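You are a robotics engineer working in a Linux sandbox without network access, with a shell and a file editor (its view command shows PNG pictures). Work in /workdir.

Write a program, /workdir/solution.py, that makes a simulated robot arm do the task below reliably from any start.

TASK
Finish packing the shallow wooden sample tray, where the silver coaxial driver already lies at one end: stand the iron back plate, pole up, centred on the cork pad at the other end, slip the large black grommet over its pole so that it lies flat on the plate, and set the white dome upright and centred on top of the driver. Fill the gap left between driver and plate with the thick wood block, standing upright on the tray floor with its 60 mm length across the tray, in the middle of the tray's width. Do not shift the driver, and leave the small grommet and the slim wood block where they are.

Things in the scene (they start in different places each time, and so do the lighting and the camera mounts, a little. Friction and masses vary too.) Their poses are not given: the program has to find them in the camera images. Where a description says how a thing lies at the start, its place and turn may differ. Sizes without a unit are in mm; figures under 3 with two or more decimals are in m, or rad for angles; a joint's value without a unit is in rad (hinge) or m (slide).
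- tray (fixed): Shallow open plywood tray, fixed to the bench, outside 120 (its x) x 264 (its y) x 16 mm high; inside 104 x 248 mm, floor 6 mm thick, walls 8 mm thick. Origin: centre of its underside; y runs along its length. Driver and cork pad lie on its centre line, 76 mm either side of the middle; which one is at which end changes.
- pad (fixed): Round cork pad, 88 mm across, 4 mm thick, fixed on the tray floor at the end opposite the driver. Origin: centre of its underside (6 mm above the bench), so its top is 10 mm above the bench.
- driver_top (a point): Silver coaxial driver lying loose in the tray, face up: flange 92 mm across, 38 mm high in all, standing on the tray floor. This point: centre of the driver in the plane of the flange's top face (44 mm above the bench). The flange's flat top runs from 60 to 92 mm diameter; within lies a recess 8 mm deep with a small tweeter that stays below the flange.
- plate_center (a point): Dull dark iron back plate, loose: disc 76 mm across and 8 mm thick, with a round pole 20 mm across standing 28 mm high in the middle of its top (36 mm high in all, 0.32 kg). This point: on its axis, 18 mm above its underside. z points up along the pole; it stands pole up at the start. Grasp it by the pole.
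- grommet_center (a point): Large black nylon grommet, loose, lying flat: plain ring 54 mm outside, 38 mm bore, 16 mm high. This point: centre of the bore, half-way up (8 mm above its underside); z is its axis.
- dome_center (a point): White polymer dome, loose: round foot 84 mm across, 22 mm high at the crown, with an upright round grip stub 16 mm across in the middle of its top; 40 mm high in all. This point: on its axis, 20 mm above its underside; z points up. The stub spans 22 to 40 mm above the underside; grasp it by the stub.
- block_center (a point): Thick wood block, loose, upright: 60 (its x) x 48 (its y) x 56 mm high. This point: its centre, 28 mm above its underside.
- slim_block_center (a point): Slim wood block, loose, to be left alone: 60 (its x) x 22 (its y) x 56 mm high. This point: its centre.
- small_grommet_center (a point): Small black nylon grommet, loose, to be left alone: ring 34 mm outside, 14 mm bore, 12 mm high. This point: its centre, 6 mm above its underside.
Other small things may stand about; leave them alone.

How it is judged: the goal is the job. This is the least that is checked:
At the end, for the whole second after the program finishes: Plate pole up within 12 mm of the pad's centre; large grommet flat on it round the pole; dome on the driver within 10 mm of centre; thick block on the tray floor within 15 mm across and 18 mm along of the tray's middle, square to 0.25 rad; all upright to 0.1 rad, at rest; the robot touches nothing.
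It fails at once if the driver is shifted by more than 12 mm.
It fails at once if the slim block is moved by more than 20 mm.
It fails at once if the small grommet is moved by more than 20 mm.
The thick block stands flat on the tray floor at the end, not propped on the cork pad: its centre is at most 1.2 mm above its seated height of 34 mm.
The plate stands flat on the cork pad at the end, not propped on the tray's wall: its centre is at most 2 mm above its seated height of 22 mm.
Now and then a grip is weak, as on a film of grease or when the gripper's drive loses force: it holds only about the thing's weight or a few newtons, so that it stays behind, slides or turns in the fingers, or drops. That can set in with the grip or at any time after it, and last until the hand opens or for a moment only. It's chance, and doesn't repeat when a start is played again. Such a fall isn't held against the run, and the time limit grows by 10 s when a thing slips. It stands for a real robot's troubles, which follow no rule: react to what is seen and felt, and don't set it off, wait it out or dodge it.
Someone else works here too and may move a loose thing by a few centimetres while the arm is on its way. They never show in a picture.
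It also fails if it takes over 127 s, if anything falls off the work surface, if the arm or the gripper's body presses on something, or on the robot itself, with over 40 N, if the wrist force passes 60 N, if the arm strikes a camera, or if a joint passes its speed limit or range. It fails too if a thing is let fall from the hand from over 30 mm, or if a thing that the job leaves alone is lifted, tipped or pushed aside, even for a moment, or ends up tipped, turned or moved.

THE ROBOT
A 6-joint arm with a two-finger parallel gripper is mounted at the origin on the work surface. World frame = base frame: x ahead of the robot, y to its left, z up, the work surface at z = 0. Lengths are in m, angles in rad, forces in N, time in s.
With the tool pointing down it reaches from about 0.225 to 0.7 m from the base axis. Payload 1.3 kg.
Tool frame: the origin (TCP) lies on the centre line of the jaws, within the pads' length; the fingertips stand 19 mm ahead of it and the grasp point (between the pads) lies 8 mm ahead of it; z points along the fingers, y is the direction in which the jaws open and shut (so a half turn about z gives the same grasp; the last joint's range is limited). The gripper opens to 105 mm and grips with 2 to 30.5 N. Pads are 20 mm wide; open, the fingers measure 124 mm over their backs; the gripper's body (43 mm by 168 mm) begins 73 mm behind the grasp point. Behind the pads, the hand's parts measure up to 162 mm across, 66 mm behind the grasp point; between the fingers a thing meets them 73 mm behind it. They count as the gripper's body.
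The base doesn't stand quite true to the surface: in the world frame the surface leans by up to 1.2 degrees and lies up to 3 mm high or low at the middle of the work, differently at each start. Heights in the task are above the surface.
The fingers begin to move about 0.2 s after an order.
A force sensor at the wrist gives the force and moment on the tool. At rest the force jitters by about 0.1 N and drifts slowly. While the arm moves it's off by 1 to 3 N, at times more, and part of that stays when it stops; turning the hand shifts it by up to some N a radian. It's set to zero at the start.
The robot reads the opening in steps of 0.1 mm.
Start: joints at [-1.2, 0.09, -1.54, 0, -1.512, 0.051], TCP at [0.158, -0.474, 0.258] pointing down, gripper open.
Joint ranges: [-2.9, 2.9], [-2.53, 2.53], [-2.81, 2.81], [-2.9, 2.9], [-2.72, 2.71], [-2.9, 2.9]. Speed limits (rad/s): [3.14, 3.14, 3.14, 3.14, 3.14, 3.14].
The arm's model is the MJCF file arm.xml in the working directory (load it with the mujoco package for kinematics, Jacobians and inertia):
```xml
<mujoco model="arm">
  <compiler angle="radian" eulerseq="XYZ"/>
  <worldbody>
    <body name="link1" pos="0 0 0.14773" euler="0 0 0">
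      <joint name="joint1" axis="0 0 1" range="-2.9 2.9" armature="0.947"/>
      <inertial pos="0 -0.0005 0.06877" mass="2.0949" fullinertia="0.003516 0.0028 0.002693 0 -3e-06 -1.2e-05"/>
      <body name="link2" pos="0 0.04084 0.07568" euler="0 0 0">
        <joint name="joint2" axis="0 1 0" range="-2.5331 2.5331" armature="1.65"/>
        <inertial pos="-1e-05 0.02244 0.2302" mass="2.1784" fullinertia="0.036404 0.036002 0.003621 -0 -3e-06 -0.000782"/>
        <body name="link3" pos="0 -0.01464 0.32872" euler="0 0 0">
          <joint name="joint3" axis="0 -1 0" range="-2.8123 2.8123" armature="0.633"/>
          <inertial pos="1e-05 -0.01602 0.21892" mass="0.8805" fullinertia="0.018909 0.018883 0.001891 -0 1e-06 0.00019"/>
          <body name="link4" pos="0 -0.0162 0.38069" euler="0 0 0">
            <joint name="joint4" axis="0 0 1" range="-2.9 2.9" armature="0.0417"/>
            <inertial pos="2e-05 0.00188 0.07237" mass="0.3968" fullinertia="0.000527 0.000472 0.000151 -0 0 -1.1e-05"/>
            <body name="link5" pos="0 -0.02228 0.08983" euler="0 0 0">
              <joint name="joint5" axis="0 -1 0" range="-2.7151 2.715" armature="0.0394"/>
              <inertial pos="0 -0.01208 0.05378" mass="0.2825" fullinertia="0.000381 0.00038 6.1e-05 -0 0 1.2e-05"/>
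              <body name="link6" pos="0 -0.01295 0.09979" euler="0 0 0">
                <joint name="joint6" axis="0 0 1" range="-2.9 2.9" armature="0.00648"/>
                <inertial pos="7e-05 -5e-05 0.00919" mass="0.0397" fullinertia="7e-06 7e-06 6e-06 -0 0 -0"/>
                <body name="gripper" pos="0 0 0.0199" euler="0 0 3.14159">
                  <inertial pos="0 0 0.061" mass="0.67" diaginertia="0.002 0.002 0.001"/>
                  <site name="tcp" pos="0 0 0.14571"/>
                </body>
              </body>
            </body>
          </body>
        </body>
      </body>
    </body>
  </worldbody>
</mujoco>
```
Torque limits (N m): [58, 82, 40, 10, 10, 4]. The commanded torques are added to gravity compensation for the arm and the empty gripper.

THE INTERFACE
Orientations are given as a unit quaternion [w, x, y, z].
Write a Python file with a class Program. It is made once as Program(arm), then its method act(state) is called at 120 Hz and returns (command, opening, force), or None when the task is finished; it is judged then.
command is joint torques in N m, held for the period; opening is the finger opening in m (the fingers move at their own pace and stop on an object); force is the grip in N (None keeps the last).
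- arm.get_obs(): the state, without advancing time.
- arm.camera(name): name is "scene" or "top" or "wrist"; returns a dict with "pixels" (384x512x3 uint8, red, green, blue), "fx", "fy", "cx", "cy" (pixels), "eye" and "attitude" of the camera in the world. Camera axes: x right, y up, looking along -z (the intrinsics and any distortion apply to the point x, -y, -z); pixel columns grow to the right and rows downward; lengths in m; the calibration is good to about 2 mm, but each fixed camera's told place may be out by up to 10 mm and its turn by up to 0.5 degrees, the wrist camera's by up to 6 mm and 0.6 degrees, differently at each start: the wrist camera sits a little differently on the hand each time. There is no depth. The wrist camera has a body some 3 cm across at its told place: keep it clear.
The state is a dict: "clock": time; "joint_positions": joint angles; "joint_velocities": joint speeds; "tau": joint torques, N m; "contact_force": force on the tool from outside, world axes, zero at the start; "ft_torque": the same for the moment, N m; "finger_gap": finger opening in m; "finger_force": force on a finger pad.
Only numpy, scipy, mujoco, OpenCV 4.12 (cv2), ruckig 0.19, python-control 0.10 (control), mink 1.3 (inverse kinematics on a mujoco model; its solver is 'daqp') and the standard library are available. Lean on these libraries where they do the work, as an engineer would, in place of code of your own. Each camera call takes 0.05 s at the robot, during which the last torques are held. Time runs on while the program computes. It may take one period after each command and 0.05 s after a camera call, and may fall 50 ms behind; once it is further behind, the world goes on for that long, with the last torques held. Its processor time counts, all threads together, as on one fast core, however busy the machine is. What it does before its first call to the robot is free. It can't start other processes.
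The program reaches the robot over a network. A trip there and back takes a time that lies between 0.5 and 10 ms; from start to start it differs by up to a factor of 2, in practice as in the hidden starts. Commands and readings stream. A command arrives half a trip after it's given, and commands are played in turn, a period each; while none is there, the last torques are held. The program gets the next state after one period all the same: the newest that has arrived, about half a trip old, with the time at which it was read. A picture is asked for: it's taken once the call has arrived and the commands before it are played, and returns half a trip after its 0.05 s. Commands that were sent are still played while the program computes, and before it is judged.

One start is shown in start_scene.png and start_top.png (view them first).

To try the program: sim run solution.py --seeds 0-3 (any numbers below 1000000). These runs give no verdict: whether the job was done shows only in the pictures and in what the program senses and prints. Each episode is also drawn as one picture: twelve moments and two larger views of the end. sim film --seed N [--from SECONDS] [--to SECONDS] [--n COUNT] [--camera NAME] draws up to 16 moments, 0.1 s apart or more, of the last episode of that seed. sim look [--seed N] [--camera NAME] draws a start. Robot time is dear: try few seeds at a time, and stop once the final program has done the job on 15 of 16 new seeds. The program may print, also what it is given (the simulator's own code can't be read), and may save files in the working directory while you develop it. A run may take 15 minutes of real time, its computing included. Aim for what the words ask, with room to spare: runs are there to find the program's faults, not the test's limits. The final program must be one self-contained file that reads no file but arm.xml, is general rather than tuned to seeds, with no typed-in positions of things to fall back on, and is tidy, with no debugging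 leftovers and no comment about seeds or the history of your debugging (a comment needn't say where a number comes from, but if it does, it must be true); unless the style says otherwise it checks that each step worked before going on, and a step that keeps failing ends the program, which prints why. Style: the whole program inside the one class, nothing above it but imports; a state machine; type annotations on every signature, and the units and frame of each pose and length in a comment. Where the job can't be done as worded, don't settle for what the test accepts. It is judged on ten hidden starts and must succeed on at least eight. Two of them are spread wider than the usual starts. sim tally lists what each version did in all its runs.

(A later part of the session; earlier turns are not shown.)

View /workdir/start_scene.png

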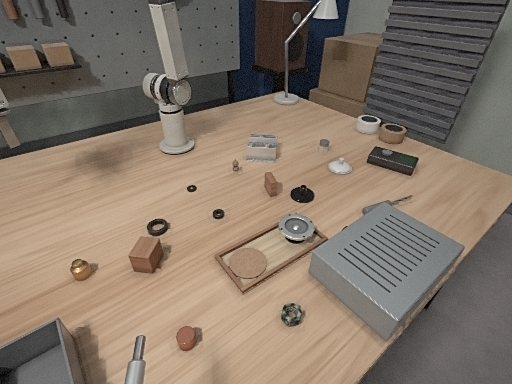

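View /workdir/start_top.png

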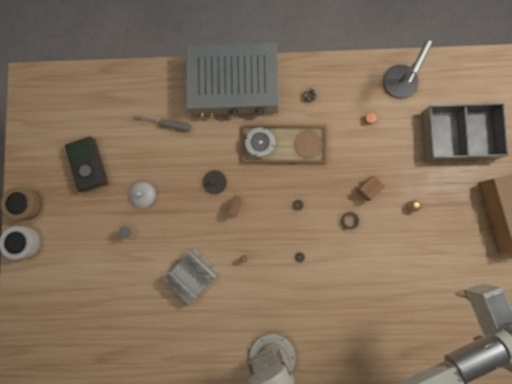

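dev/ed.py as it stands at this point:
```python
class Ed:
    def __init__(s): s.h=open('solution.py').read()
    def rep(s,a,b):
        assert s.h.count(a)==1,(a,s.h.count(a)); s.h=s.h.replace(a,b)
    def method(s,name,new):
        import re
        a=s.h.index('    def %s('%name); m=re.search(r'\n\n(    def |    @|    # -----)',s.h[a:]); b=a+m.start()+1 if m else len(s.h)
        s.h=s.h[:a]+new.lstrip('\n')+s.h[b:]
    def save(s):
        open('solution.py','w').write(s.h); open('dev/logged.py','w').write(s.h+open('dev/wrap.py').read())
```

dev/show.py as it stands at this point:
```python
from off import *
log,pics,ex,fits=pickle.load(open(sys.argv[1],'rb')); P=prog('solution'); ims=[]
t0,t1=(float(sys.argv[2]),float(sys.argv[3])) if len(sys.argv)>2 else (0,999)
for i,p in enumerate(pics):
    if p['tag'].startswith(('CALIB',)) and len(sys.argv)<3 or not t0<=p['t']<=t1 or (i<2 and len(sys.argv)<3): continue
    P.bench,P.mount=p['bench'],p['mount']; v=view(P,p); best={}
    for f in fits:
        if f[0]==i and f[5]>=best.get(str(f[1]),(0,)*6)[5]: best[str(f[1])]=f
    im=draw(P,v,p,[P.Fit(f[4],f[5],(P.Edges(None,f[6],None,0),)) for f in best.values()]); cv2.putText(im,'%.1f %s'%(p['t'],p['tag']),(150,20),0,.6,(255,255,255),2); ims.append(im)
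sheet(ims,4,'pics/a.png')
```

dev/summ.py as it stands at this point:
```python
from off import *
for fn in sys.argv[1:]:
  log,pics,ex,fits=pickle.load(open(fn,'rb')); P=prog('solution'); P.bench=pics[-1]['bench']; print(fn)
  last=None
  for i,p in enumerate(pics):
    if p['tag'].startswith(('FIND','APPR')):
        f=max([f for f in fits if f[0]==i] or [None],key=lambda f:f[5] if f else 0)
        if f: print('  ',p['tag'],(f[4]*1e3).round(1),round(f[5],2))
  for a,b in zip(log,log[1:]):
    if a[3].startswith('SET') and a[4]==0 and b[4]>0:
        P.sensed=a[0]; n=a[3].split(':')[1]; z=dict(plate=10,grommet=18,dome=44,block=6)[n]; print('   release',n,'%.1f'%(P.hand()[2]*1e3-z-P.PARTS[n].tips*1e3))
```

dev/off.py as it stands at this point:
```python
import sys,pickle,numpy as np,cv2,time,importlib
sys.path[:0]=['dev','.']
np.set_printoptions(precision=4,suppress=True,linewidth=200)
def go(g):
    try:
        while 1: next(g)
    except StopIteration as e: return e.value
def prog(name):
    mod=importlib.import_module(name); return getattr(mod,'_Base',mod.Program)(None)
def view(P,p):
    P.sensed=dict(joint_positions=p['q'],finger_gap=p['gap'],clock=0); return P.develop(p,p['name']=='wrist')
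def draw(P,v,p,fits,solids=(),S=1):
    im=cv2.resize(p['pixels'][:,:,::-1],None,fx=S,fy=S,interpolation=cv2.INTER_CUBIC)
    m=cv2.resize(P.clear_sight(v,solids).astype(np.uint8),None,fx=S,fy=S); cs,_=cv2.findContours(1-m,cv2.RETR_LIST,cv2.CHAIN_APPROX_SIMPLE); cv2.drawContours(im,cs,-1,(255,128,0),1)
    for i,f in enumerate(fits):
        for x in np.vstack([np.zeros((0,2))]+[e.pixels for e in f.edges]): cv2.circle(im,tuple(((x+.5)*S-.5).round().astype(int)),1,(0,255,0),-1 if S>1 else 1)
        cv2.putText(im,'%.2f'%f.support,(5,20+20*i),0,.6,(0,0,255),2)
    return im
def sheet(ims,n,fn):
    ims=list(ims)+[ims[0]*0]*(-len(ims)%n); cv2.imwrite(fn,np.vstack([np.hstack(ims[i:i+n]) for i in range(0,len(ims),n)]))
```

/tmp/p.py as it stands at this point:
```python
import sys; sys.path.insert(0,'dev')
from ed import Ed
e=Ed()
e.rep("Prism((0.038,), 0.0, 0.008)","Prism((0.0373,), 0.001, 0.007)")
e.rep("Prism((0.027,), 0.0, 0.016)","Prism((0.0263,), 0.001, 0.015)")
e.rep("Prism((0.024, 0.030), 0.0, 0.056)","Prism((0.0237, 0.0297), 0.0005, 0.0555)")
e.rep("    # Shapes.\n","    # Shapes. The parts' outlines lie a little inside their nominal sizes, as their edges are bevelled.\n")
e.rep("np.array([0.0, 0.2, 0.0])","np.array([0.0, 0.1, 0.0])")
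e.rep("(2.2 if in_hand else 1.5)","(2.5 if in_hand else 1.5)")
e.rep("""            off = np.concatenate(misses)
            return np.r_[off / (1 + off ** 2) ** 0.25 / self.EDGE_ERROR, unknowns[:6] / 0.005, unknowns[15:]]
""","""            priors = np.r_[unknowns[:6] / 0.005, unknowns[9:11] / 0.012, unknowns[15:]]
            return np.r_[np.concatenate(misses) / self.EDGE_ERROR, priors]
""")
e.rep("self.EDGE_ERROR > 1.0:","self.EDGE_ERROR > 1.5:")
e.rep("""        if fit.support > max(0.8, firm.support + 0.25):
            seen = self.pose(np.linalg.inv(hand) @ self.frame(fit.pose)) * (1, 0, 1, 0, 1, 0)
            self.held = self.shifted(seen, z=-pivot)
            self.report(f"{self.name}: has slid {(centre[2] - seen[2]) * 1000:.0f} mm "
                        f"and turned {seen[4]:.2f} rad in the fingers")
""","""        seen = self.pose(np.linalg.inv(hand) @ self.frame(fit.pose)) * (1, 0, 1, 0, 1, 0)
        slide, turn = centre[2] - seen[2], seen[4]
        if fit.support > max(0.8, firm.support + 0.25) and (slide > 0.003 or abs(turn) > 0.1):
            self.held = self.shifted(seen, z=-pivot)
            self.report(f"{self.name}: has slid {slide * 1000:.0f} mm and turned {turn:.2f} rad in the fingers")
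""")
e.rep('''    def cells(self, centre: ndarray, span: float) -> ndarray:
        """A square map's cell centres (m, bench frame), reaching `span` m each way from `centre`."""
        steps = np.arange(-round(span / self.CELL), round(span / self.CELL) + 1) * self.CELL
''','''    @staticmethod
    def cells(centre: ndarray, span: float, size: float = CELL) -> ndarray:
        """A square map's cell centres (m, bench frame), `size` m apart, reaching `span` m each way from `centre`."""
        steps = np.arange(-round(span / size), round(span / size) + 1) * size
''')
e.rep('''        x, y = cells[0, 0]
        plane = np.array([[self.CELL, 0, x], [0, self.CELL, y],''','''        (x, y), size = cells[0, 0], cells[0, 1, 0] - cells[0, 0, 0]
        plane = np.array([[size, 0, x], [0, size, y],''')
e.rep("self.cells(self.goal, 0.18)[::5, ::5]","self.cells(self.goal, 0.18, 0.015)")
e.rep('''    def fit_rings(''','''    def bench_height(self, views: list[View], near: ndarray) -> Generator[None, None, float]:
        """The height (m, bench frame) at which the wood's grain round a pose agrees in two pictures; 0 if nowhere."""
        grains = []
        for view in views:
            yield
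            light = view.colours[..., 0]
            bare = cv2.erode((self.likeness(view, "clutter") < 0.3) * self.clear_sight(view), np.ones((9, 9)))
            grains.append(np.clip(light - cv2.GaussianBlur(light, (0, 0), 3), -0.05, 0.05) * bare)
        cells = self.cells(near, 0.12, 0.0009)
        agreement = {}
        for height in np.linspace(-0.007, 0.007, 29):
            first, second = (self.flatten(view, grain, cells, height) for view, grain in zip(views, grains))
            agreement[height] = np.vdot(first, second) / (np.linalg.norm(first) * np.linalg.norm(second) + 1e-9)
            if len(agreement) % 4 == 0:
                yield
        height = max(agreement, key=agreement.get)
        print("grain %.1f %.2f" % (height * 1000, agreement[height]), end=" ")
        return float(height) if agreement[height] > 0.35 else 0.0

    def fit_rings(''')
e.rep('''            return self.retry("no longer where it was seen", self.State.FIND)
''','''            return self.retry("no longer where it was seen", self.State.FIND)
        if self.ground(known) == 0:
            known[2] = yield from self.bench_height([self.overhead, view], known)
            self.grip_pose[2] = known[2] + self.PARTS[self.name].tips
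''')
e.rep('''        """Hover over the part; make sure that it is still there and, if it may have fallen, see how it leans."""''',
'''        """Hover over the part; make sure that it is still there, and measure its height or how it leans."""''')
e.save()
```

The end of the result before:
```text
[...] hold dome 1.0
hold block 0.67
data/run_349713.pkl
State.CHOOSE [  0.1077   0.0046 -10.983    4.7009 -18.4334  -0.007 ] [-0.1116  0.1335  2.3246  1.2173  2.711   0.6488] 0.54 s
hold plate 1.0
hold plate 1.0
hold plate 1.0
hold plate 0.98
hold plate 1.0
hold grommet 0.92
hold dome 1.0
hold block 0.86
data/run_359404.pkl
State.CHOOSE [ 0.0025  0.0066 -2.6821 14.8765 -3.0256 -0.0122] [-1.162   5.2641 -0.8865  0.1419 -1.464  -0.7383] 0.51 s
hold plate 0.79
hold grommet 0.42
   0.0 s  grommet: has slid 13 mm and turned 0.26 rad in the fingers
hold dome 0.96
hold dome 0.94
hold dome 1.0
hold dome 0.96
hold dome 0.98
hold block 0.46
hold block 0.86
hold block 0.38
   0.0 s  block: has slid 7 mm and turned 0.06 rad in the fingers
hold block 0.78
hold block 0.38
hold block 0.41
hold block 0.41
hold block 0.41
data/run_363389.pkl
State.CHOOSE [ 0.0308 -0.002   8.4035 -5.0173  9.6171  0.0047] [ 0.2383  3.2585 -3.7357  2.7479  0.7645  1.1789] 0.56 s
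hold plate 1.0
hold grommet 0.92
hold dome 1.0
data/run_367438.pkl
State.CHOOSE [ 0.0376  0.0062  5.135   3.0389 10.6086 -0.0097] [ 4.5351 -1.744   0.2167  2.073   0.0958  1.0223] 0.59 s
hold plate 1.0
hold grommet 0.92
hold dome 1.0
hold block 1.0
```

```bash
cd /workdir; cat > /tmp/p.py <<'E'
import sys; sys.path.insert(0,'dev')
from ed import Ed
e=Ed()
e.rep("""        if fit.support > max(0.8, firm.support + 0.25) and (slide > 0.003 or abs(turn) > 0.1):
""","""        credible = fit.support > max(0.8, firm.support + 0.25) and slide < part.height + self.gripped[2] - 0.002
        if credible and (slide > 0.003 or abs(turn) > 0.1):
""")
e.save()
E
python /tmp/p.py; sim run dev/logged.py --seeds 4-7
```

```text
seed 4: ran (57.89 s, 0.64 s of it while the program computed)
  peaks (forces smoothed over 0.04 s; joint_speed as a share of its limit): {'wrist_N': 4.97, 'joint_speed': 0.6}
  printed:
    grain -1.0 0.83 hold plate 1.0
    plate 0.6 1.0; 
    grain -1.5 0.85 hold grommet 0.9
    plate 0.4 1.0; grommet 0.7 0.96; 
    grain -1.0 0.79 hold dome 1.0
    plate 0.5 1.0; grommet 1.6 0.95; [recess 0.00] dome 0.7 0.96; 
    grain -0.5 0.77 hold block 1.0
    plate 0.4 1.0; grommet 0.7 0.99; [recess 0.00] dome 1.0 0.91; block 0.8 1.0; 
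      56.4 s  the tray is packed
    saved data/run_363389.pkl friction [1.9798 4.364  2.0335 0.4045 0.4944 0.1675]
seed 5: ran (58.23 s, 0.64 s of it while the program computed)
  peaks (forces smoothed over 0.04 s; joint_speed as a share of its limit): {'wrist_N': 4.6, 'joint_speed': 0.6}
  printed:
    grain -1.0 0.73 hold plate 0.81
    plate 0.9 1.0; 
    grain 0.0 0.73 hold grommet 0.76
    plate 0.9 1.0; grommet 0.7 0.89; 
    grain -1.5 0.76 hold dome 0.9
    plate 0.9 1.0; grommet 1.0 0.95; [recess 0.00] dome 1.0 0.86; 
    grain -1.0 0.57 hold block 0.57
    plate 0.7 1.0; grommet 0.7 0.95; [recess 0.00] dome 1.0 0.87; block 0.7 0.94; 
      56.7 s  the tray is packed
    saved data/run_359404.pkl friction [1.6945 4.5862 2.0262 0.408  0.4875 0.1765]
seed 6: ran (64.38 s, 0.65 s of it while the program computed)
  peaks (forces smoothed over 0.04 s; joint_speed as a share of its limit): {'wrist_N': 3.81, 'joint_speed': 0.61}
  printed:
    grain 3.0 0.86 hold plate 1.0
    plate 0.3 1.0; 
    grain 0.5 0.86 hold grommet 0.94
    plate 0.4 1.0; grommet 1.6 1.0; 
    grain 0.0 0.79   37.9 s  dome: the grip went weak, so it was put down again
    grain 0.0 0.82 hold dome 0.94
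    plate 0.4 1.0; grommet 0.7 1.0; [recess 0.00] dome 0.7 0.99; 
    grain 1.5 0.80 hold block 1.0
    plate 0.4 1.0; grommet 0.7 1.0; [recess 0.00] dome 0.7 0.97; block 0.2 0.97; 
      62.9 s  the tray is packed
    saved data/run_401955.pkl friction [1.6858 4.3781 2.0608 0.4071 0.4829 0.1698]
seed 7: ran (57.22 s, 0.54 s of it while the program computed)
  peaks (forces smoothed over 0.04 s; joint_speed as a share of its limit): {'wrist_N': 4.69, 'joint_speed': 0.61}
  printed:
    grain -2.0 0.86 hold plate 1.0
    plate 0.6 1.0; 
    grain 0.0 0.85 hold grommet 0.94
    plate 0.8 1.0; grommet 1.0 1.0; 
    grain -1.0 0.77 hold dome 1.0
    plate 0.8 1.0; grommet 1.6 1.0; [recess 0.00] dome 1.0 0.9; 
    grain -1.5 0.81 hold block 0.95
    plate 0.8 1.0; grommet 1.0 1.0; [recess 0.00] dome 1.0 0.89; block 0.2 0.97; 
      55.7 s  the tray is packed
    saved data/run_331259.pkl friction [1.6868 4.557  2.0413 0.4037 0.4999 0.1714]
seed 4 drawn, picture: /workdir/pics/film_13_4.png
seed 5 drawn, picture: /workdir/pics/film_13_5.png
seed 6 drawn, picture: /workdir/pics/film_13_6.png
seed 7 drawn, picture: /workdir/pics/film_13_7.png
4 run
```

```bash
cd /workdir; cat > dev/inject.py <<'E'


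_Logged=Program
class Program(_Logged):
    PLAN=__PLAN__
    def act(s,st):
        r=super().act(st)
        if r is None: return r
        if not hasattr(s,'done'): s.done=set(); s.until=-1
        if s.name in s.PLAN and s.name not in s.done and s.state.name in ('CARRY','SET_DOWN'):
            dist,z=s.PLAN[s.name]; h=s.hand()
            if s.apart(h,s.goal)<dist and h[2]+s.held[2]<z:
                s.done.add(s.name); s.until=st['clock']+0.1; s.w=s.PARTS[s.name].width+.004; print('INJECT',s.name,round(st['clock'],1))
        if st['clock']<s.until: return r[0],s.w,r[2]
        return r
E
mkinj(){ (cat dev/logged.py; sed "s/__PLAN__/$1/" dev/inject.py) > dev/inj.py; }
mkinj "dict(plate=(.25,1),grommet=(.25,1),dome=(.25,1),block=(.25,1))"; sim run dev/inj.py --seeds 8
```

View /workdir/pics/film_13_6.png

```text
seed 8: ran (95.28 s, 0.7 s of it while the program computed)
  peaks (forces smoothed over 0.04 s; joint_speed as a share of its limit): {'wrist_N': 4.62, 'joint_speed': 0.65}; upsets: ['plate was moved 16 mm at 9.0 s']
  printed:
    grain 1.5 0.75 INJECT plate 14.8
      15.2 s  plate: slipped out of the fingers
    grain 0.0 0.54 hold plate 0.7
    plate 1.2 1.0; 
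    grain 1.5 0.78 INJECT grommet 33.3
      33.7 s  grommet: slipped out of the fingers
    grain -1.0 0.82 hold grommet 0.92
    plate 1.2 1.0; grommet 1.4 0.99; 
    grain -2.0 0.73 INJECT dome 50.9
      51.2 s  dome: slipped out of the fingers
    grain -1.0 0.78 hold dome 1.0
    plate 1.3 1.0; grommet 1.4 1.0; [recess 0.00] dome 0.0 0.96; 
    grain -0.5 0.73 INJECT block 67.4
      67.8 s  block: slipped out of the fingers
      72.2 s  block: no longer where it was seen
    grain -1.0 0.66   79.6 s  block: the grip went weak, so it was put down again
    grain -1.0 0.67 hold block 1.0
    plate 1.3 1.0; grommet 0.7 1.0; [recess 0.00] dome 0.0 0.95; block 0.3 0.97; 
      93.7 s  the tray is packed
    saved data/run_389472.pkl friction [1.6725 4.5233 2.0183 0.4067 0.498  0.1768]
seed 8 drawn, picture: /workdir/pics/film_14_8.png
1 run
```

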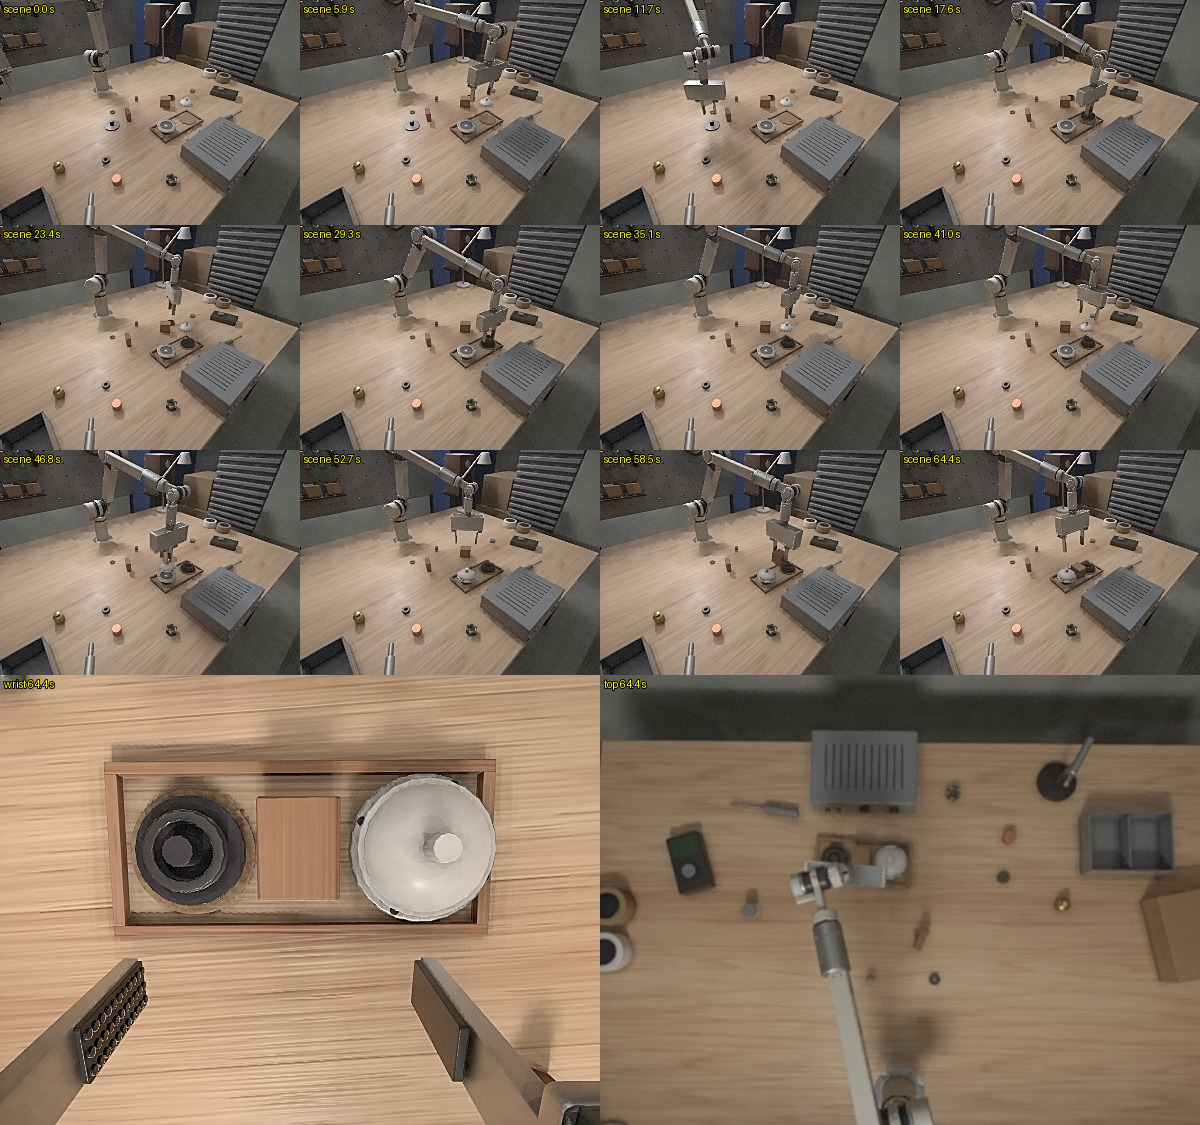

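```bash
cd /workdir; mkinj(){ (cat dev/logged.py; sed "s/__PLAN__/$1/" dev/inject.py) > dev/inj.py; }
python dev/show.py data/run_389472.pkl 66 78; cp pics/a.png pics/b.png
mkinj "dict(plate=(.1,1),grommet=(.075,1),dome=(.11,1),block=(.1,1))"; sim run dev/inj.py --seeds 9-10
```

View /workdir/pics/b.png

```text
seed 9: ran (78.87 s, 0.62 s of it while the program computed)
  peaks (forces smoothed over 0.04 s; joint_speed as a share of its limit): {'wrist_N': 3.8, 'joint_speed': 0.63}; upsets: ['plate was moved 22 mm at 8.9 s']
  printed:
    grain 0.0 0.85 hold plate 1.0
    INJECT plate 16.5
      16.9 s  plate: slipped out of the fingers
    hold plate 1.0
    plate 0.7 1.0; 
    grain 2.0 0.76 hold grommet 1.0
    INJECT grommet 36.5
      36.8 s  grommet: slipped out of the fingers
    grain 0.5 0.83 hold dome 0.92
    INJECT dome 45.2
      45.5 s  dome: slipped out of the fingers
    [recess 0.00] grain 2.0 0.68 hold block 1.0
    INJECT block 53.6
      54.0 s  block: slipped out of the fingers
    hold block 0.92
    plate 0.4 0.76; grommet 9.1 0.96;   66.8 s  grommet: not seen on its seat
    [recess 0.00] dome 2.9 0.97; block 0.4 0.75; 
    hold grommet 0.94
    plate 2.5 0.99; grommet 3.5 0.88; [recess 0.00] dome 2.9 0.96; block 0.3 0.69; 
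      77.3 s  the tray is packed
    saved data/run_378631.pkl friction [1.3288 4.9407 2.0301 0.2361 0.482  0.1478]
seed 10: ran (98.42 s, 0.76 s of it while the program computed)
  peaks (forces smoothed over 0.04 s; joint_speed as a share of its limit): {'wrist_N': 5.8, 'joint_speed': 0.65}
  printed:
    grain 0.5 0.80 hold plate 0.96
    INJECT plate 15.5
      15.9 s  plate: slipped out of the fingers
    hold plate 1.0
    plate 0.0 1.0; 
    grain 1.5 0.83 hold grommet 0.9
    INJECT grommet 34.0
      34.4 s  grommet: slipped out of the fingers
    grain 2.0 0.83 hold dome 1.0
    INJECT dome 42.1
      42.5 s  dome: slipped out of the fingers
    [recess 0.00] [recess 0.00] hold dome 1.0
    plate 0.3 1.0; grommet 7.0 0.97; [recess 0.00] dome 0.7 0.82; 
    grain -2.5 0.72   58.8 s  block: the grip went weak, so it was put down again
    grain -2.5 0.72 hold block 0.92
    INJECT block 68.5
      68.9 s  block: slipped out of the fingers
      75.2 s  block: the fingers didn't close on it
      82.5 s  block: the fingers didn't close on it
    hold block 1.0
    plate 0.2 1.0; grommet 6.6 0.95; [recess 0.00] dome 1.0 0.91; block 0.9 0.96; 
      96.7 s  the tray is packed
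    saved data/run_403105.pkl friction [1.7316 4.5139 2.0193 0.4125 0.4791 0.171 ]
seed 9 drawn, picture: /workdir/pics/film_16_9.png
seed 10 drawn, picture: /workdir/pics/film_16_10.png
2 run
```

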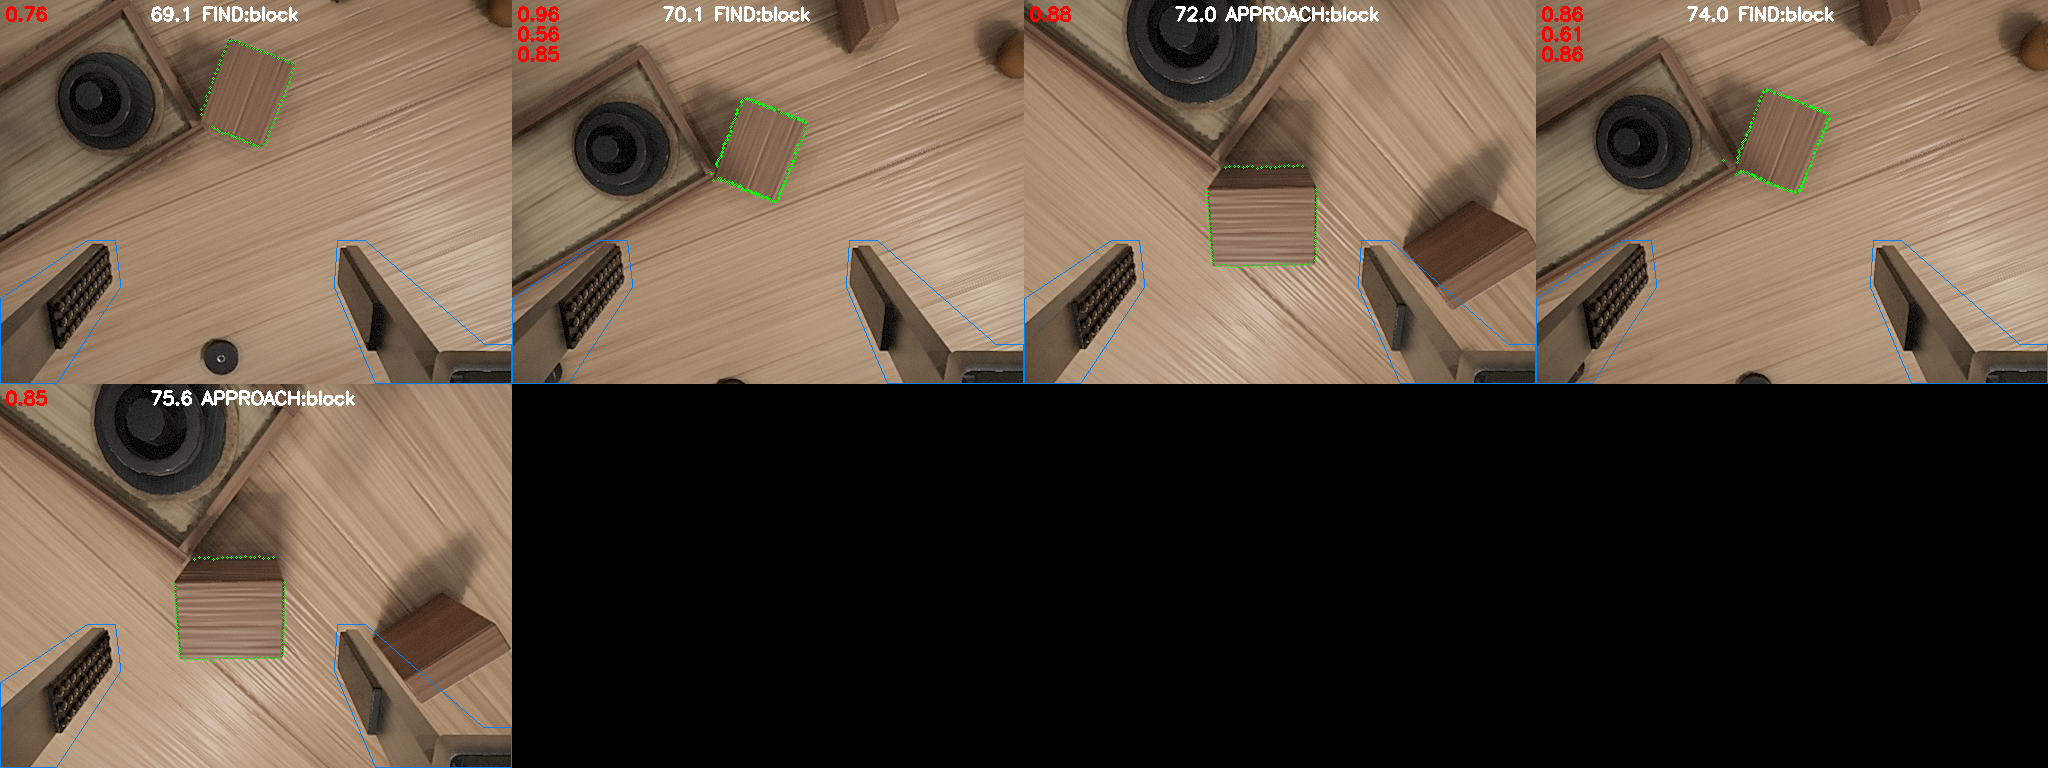

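```bash
cd /workdir; python dev/show.py data/run_403105.pkl 68 99; cp pics/a.png pics/b.png; python dev/show.py data/run_378631.pkl 16 99; python dev/summ.py data/run_403105.pkl data/run_378631.pkl
```

View /workdir/pics/b.png

View /workdir/pics/a.png

```text
data/run_403105.pkl
   FIND:plate [432.1 147.2   0.5   0.    0.  -16.3] 1.0
   APPROACH:plate [431.2 147.5  -0.    0.1  -0.1 -18.6] 0.97
   FIND:plate [ 611.   -14.    10.     0.     0.  2727.4] 0.99
   APPROACH:plate [ 610.4  -13.9   10.    -0.1    0.  2727.4] 1.0
   FIND:grommet [434.2 -58.6   1.5   0.    0.    5.1] 1.0
   APPROACH:grommet [432.4 -57.4  -0.   -0.   -0.   -4.7] 0.94
   FIND:dome [ 573.1 -372.1    2.    -0.    -0.     2.4] 1.0
   APPROACH:dome [ 572.  -371.5    0.2    0.1    0.2    7.1] 0.78
   FIND:dome [ 585.1 -151.8    6.    -0.    -0.  2963.3] 0.0
   APPROACH:dome [ 585.1 -151.8    6.    -0.    -0.  2963.3] 0.0
   FIND:block [ 605.7  369.5   -2.5   -0.     0.  1759.1] 1.0
   APPROACH:block [ 605.8  370.3   -0.2   -0.     0.3 1756.6] 0.74
   FIND:block [ 605.9  369.5   -2.5   -0.     0.  1758.7] 1.0
   APPROACH:block [ 606.8  368.8   -2.7  -14.7   17.8 1761.7] 0.96
   FIND:block [ 618.2  -78.6    6.     0.     0.  1329.8] 0.89
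   APPROACH:block [ 628.7  -81.3    9.2 -215.1   10.4 1354. ] 0.81
   FIND:block [ 612.3  -84.2   13.1  155.1  129.7 1375.9] 0.94
   APPROACH:block [ 628.7  -80.3   10.2 -181.7   -0.  1376. ] 0.81
   FIND:block [ 629.2  -78.4   14.1 -232.8  -31.  1371.8] 0.94
   APPROACH:block [ 628.8  -80.7   12.4 -240.1   17.9 1376. ] 0.94
   release plate 0.1
   release dome 0.1
   release block 2.1
data/run_378631.pkl
   FIND:plate [449.8 219.9  -0.    0.   -0.  -19.1] 1.0
   FIND:plate [449.7 219.7   0.   -0.    0.   -1.8] 1.0
   APPROACH:plate [449.6 219.8  -0.    0.   -0.1  -6.1] 0.97
   FIND:plate [643.9  68.5  10.   -0.   -0.   12.2] 1.0
   APPROACH:plate [643.7  68.1  10.    0.   -0.   13.8] 1.0
   FIND:grommet [ 601.7 -353.7    2.    -0.    -0.    40.9] 0.97
   APPROACH:grommet [ 600.4 -352.1   -0.    -0.    -0.    31.2] 0.93
   FIND:dome [434.7 121.2   0.5  -0.    0.   -0. ] 1.0
   APPROACH:dome [433.9 121.2   0.2  -0.    0.2   0. ] 1.0
   FIND:dome [  658.9   -75.8     6.      0.     -0.  -3008.7] 0.0
   FIND:block [ 504.3  -45.6    2.    -0.     0.  1759.8] 0.86
   APPROACH:block [ 504.5  -45.4   -0.1    0.    -0.  1756.4] 0.9
   FIND:block [  646.3    -3.4     6.      0.     -0.  -1670.6] 0.97
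   APPROACH:block [  646.2    -4.      6.      0.1    -0.1 -1673.9] 0.93
   release plate 0.2
   release block 0.2
   release grommet 0.3
```

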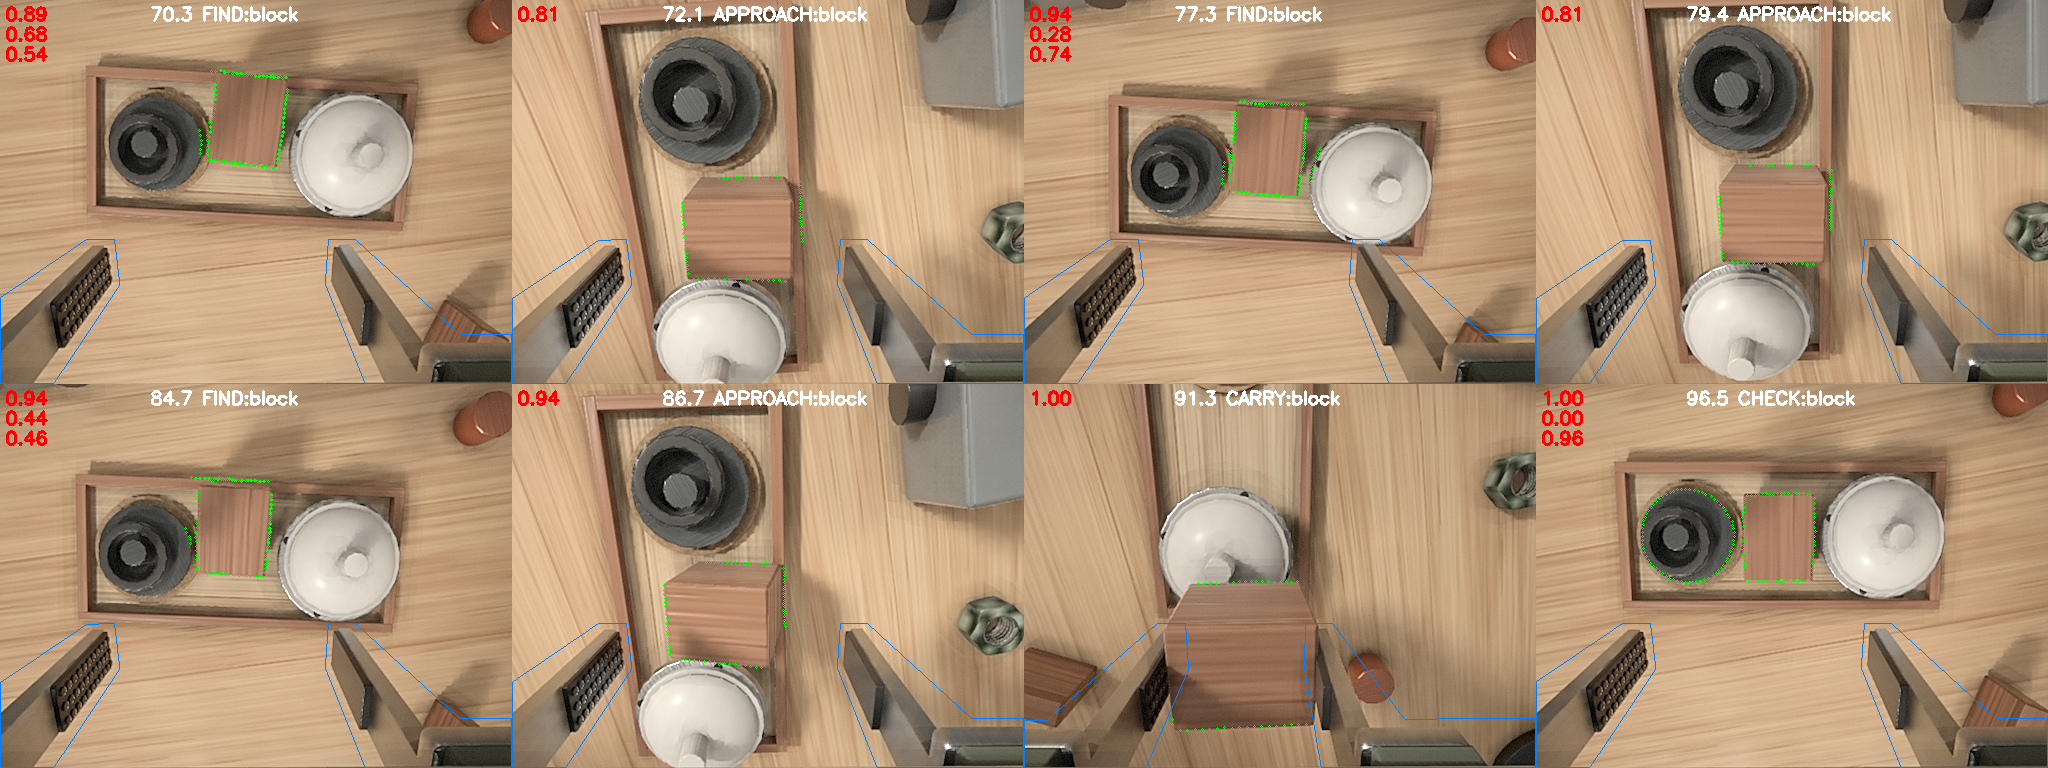

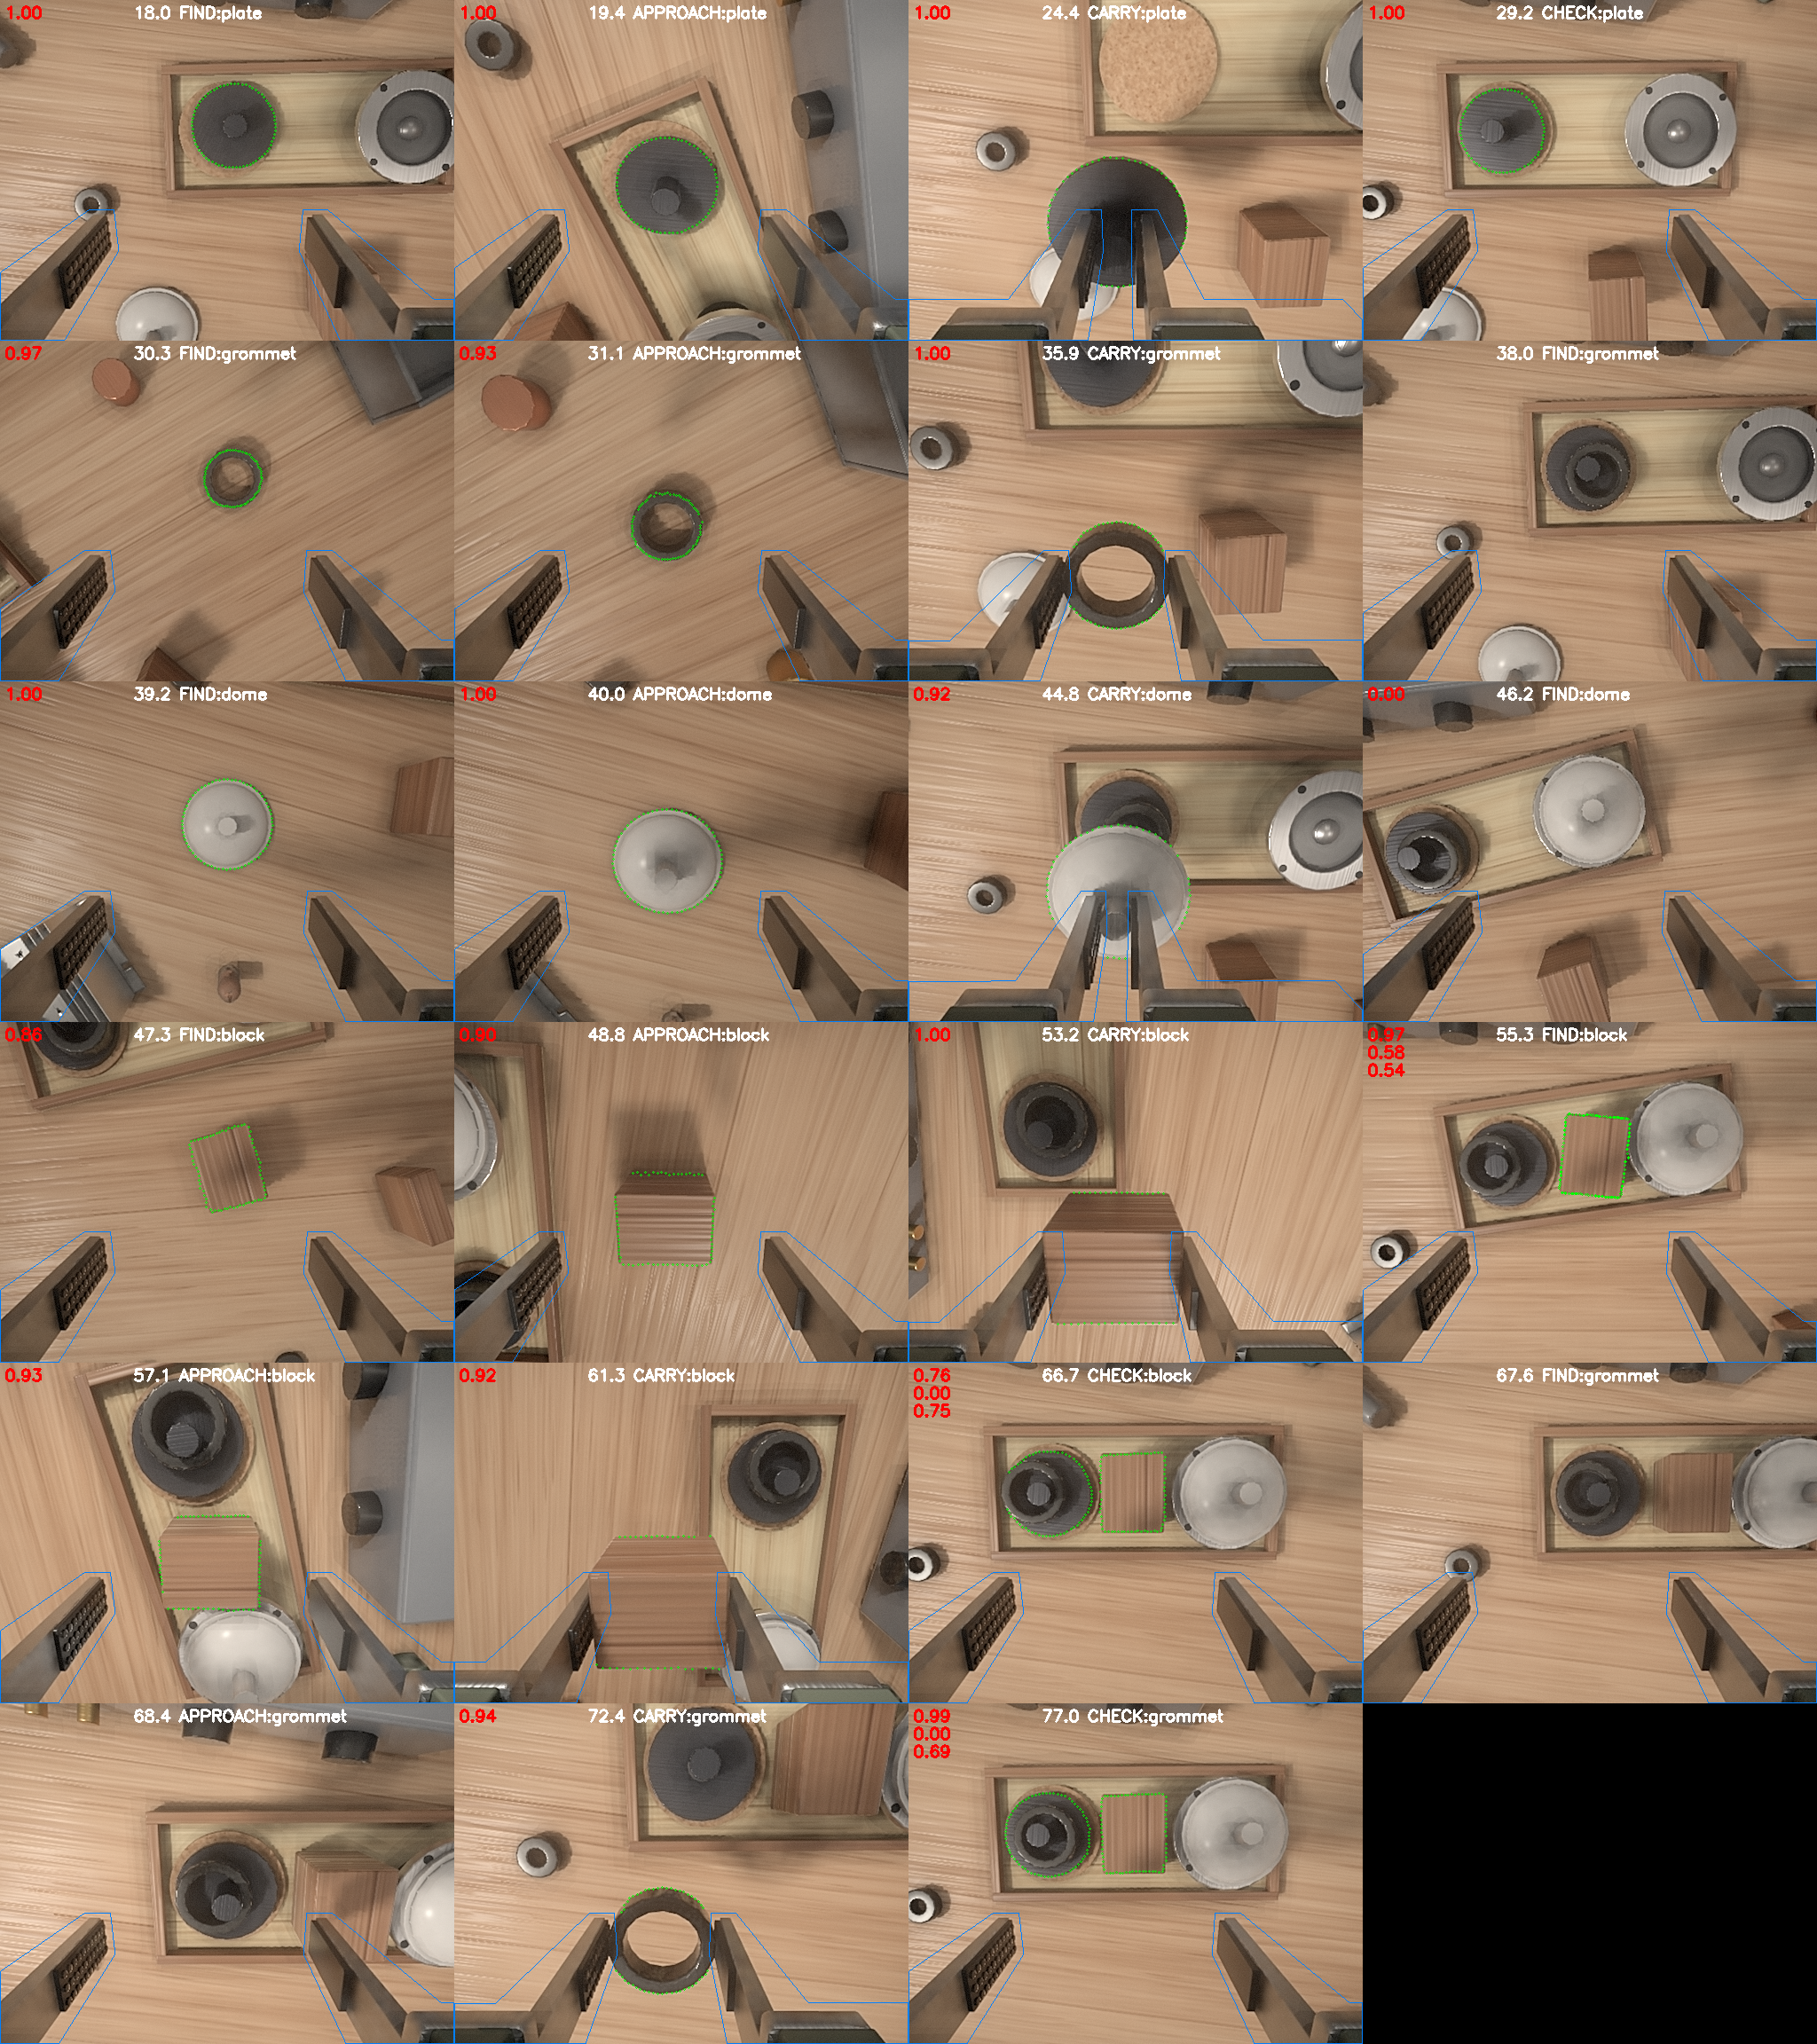

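```bash
cd /workdir; cat > dev/t9.py <<'E'
from off import *
import glob
ims=[]
for fn in sorted(glob.glob('data/run_[34]*.pkl')):
  log,pics,ex,fits=pickle.load(open(fn,'rb')); P=prog('solution'); P.name='block'
  for i,p in enumerate(pics):
    P.bench,P.mount,P.tray,P.driver=p['bench'],p['mount'],p['tray'],p['driver']; P.poses['plate']=P.seat('plate')
    if p['tag'] in('FIND:block','CHECK:block'):
        fs=[f for f in fits if f[0]==i and len(f[1][0][0])==2 and abs(f[1][0][2]-.056)<.001 and f[3][3]<.1]
        if not fs: continue
        g=max(fs,key=lambda f:f[5])[2]; v=view(P,p); f=go(P.fit_lying(v,g)); e=f.edges[0]
        m=P.misses(v,np.linalg.inv(P.camera(v))@P.frame(f.pose),e); s=np.abs(e.points[:,0])>.0236
        print(fn,p['tag'],'%.2f'%f.support,len(m),'long',np.percentile(m[s],[10,50,90]).round(1),'ends',np.percentile(m[~s],[10,50,90]).round(1))
        if f.support<.9:
            c=e.pixels.mean(0).astype(int); im=np.pad(draw(P,v,p,[f],S=3),((200,200),(200,200),(0,0))); ims.append(im[c[1]*3:c[1]*3+400,c[0]*3:c[0]*3+400])
sheet(ims,4,'pics/a.png')
E
python dev/t9.py
```

View /workdir/pics/a.png

```text
data/run_331259.pkl FIND:block 0.90 72 long [0.6 0.9 1.5] ends [-0.   0.8  1.4]
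data/run_331259.pkl CHECK:block 0.97 72 long [-1.3 -0.2  0.7] ends [0.1 0.3 0.8]
data/run_349713.pkl FIND:block 0.81 72 long [-0.7  0.8  2.2] ends [-0.   0.5  1.9]
data/run_349713.pkl CHECK:block 0.94 72 long [-0.9 -0.5  0.7] ends [-0.9 -0.1  0.5]
data/run_357472.pkl FIND:block 0.71 72 long [-2.1 -0.3  0.4] ends [0.6 1.3 2. ]
data/run_357472.pkl CHECK:block 0.92 72 long [-1.7 -0.6 -0.1] ends [0.1 0.4 0.7]
data/run_359404.pkl FIND:block 0.82 72 long [-0.1  0.3  1.2] ends [0.3 0.9 2.9]
data/run_359404.pkl CHECK:block 0.94 72 long [-1.  -0.4  0.2] ends [0.3 0.8 1.3]
data/run_363389.pkl FIND:block 1.00 72 long [-0.7 -0.2  0.1] ends [-0.2  0.   0.3]
data/run_363389.pkl CHECK:block 1.00 72 long [-0.3  0.   0.4] ends [0.1 0.3 0.7]
data/run_367438.pkl FIND:block 1.00 72 long [-0.6 -0.3 -0.1] ends [-0.3 -0.1  0.1]
data/run_367438.pkl CHECK:block 1.00 72 long [-0.4 -0.1  0.2] ends [-0.1  0.1  0.3]
data/run_378631.pkl FIND:block 0.86 72 long [-1.2  0.2  0.9] ends [-0.3  0.6  1.9]
data/run_378631.pkl FIND:block 0.97 72 long [-1.1 -0.3  0.1] ends [-0.4 -0.   0.7]
data/run_378631.pkl CHECK:block 0.75 70 long [-0.9 -0.4  0.2] ends [0.7 1.2 2. ]
data/run_389472.pkl FIND:block 0.94 72 long [-0.5  0.2  1.1] ends [0.2 0.7 1.4]
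data/run_389472.pkl FIND:block 0.76 71 long [-0.7 -0.2  0.5] ends [0.2 1.4 2.1]
data/run_389472.pkl FIND:block 0.78 70 long [-0.9  0.   0.6] ends [0.4 1.  2.8]
data/run_389472.pkl FIND:block 0.86 71 long [-0.9 -0.2  0.3] ends [0.3 0.9 2. ]
data/run_389472.pkl FIND:block 0.86 70 long [-0.5 -0.1  0.5] ends [0.4 1.1 1.9]
data/run_389472.pkl CHECK:block 0.97 72 long [-1.2 -0.2  0.2] ends [-0.1  0.1  0.4]
data/run_401955.pkl FIND:block 1.00 72 long [-1.  -0.4 -0.1] ends [-0.8 -0.2  0.2]
data/run_401955.pkl CHECK:block 0.97 72 long [-0.8 -0.4  0. ] ends [-1.  -0.4  0. ]
data/run_403105.pkl FIND:block 1.00 72 long [-0.1  0.1  0.4] ends [0.  0.3 0.7]
data/run_403105.pkl FIND:block 1.00 72 long [-0.1  0.1  0.4] ends [0.1 0.2 0.5]
data/run_403105.pkl FIND:block 0.89 69 long [-1.4 -0.5  0.2] ends [-0.7  0.   0.6]
data/run_403105.pkl FIND:block 0.74 69 long [-1.4 -0.3  0. ] ends [-3.6 -1.1 -0.5]
data/run_403105.pkl FIND:block 0.58 58 long [-2.2 -1.1  0.3] ends [-0.8  0.1  1.6]
data/run_403105.pkl CHECK:block 0.96 72 long [-1.  -0.6  0.5] ends [-0.3 -0.1  0.9]
```

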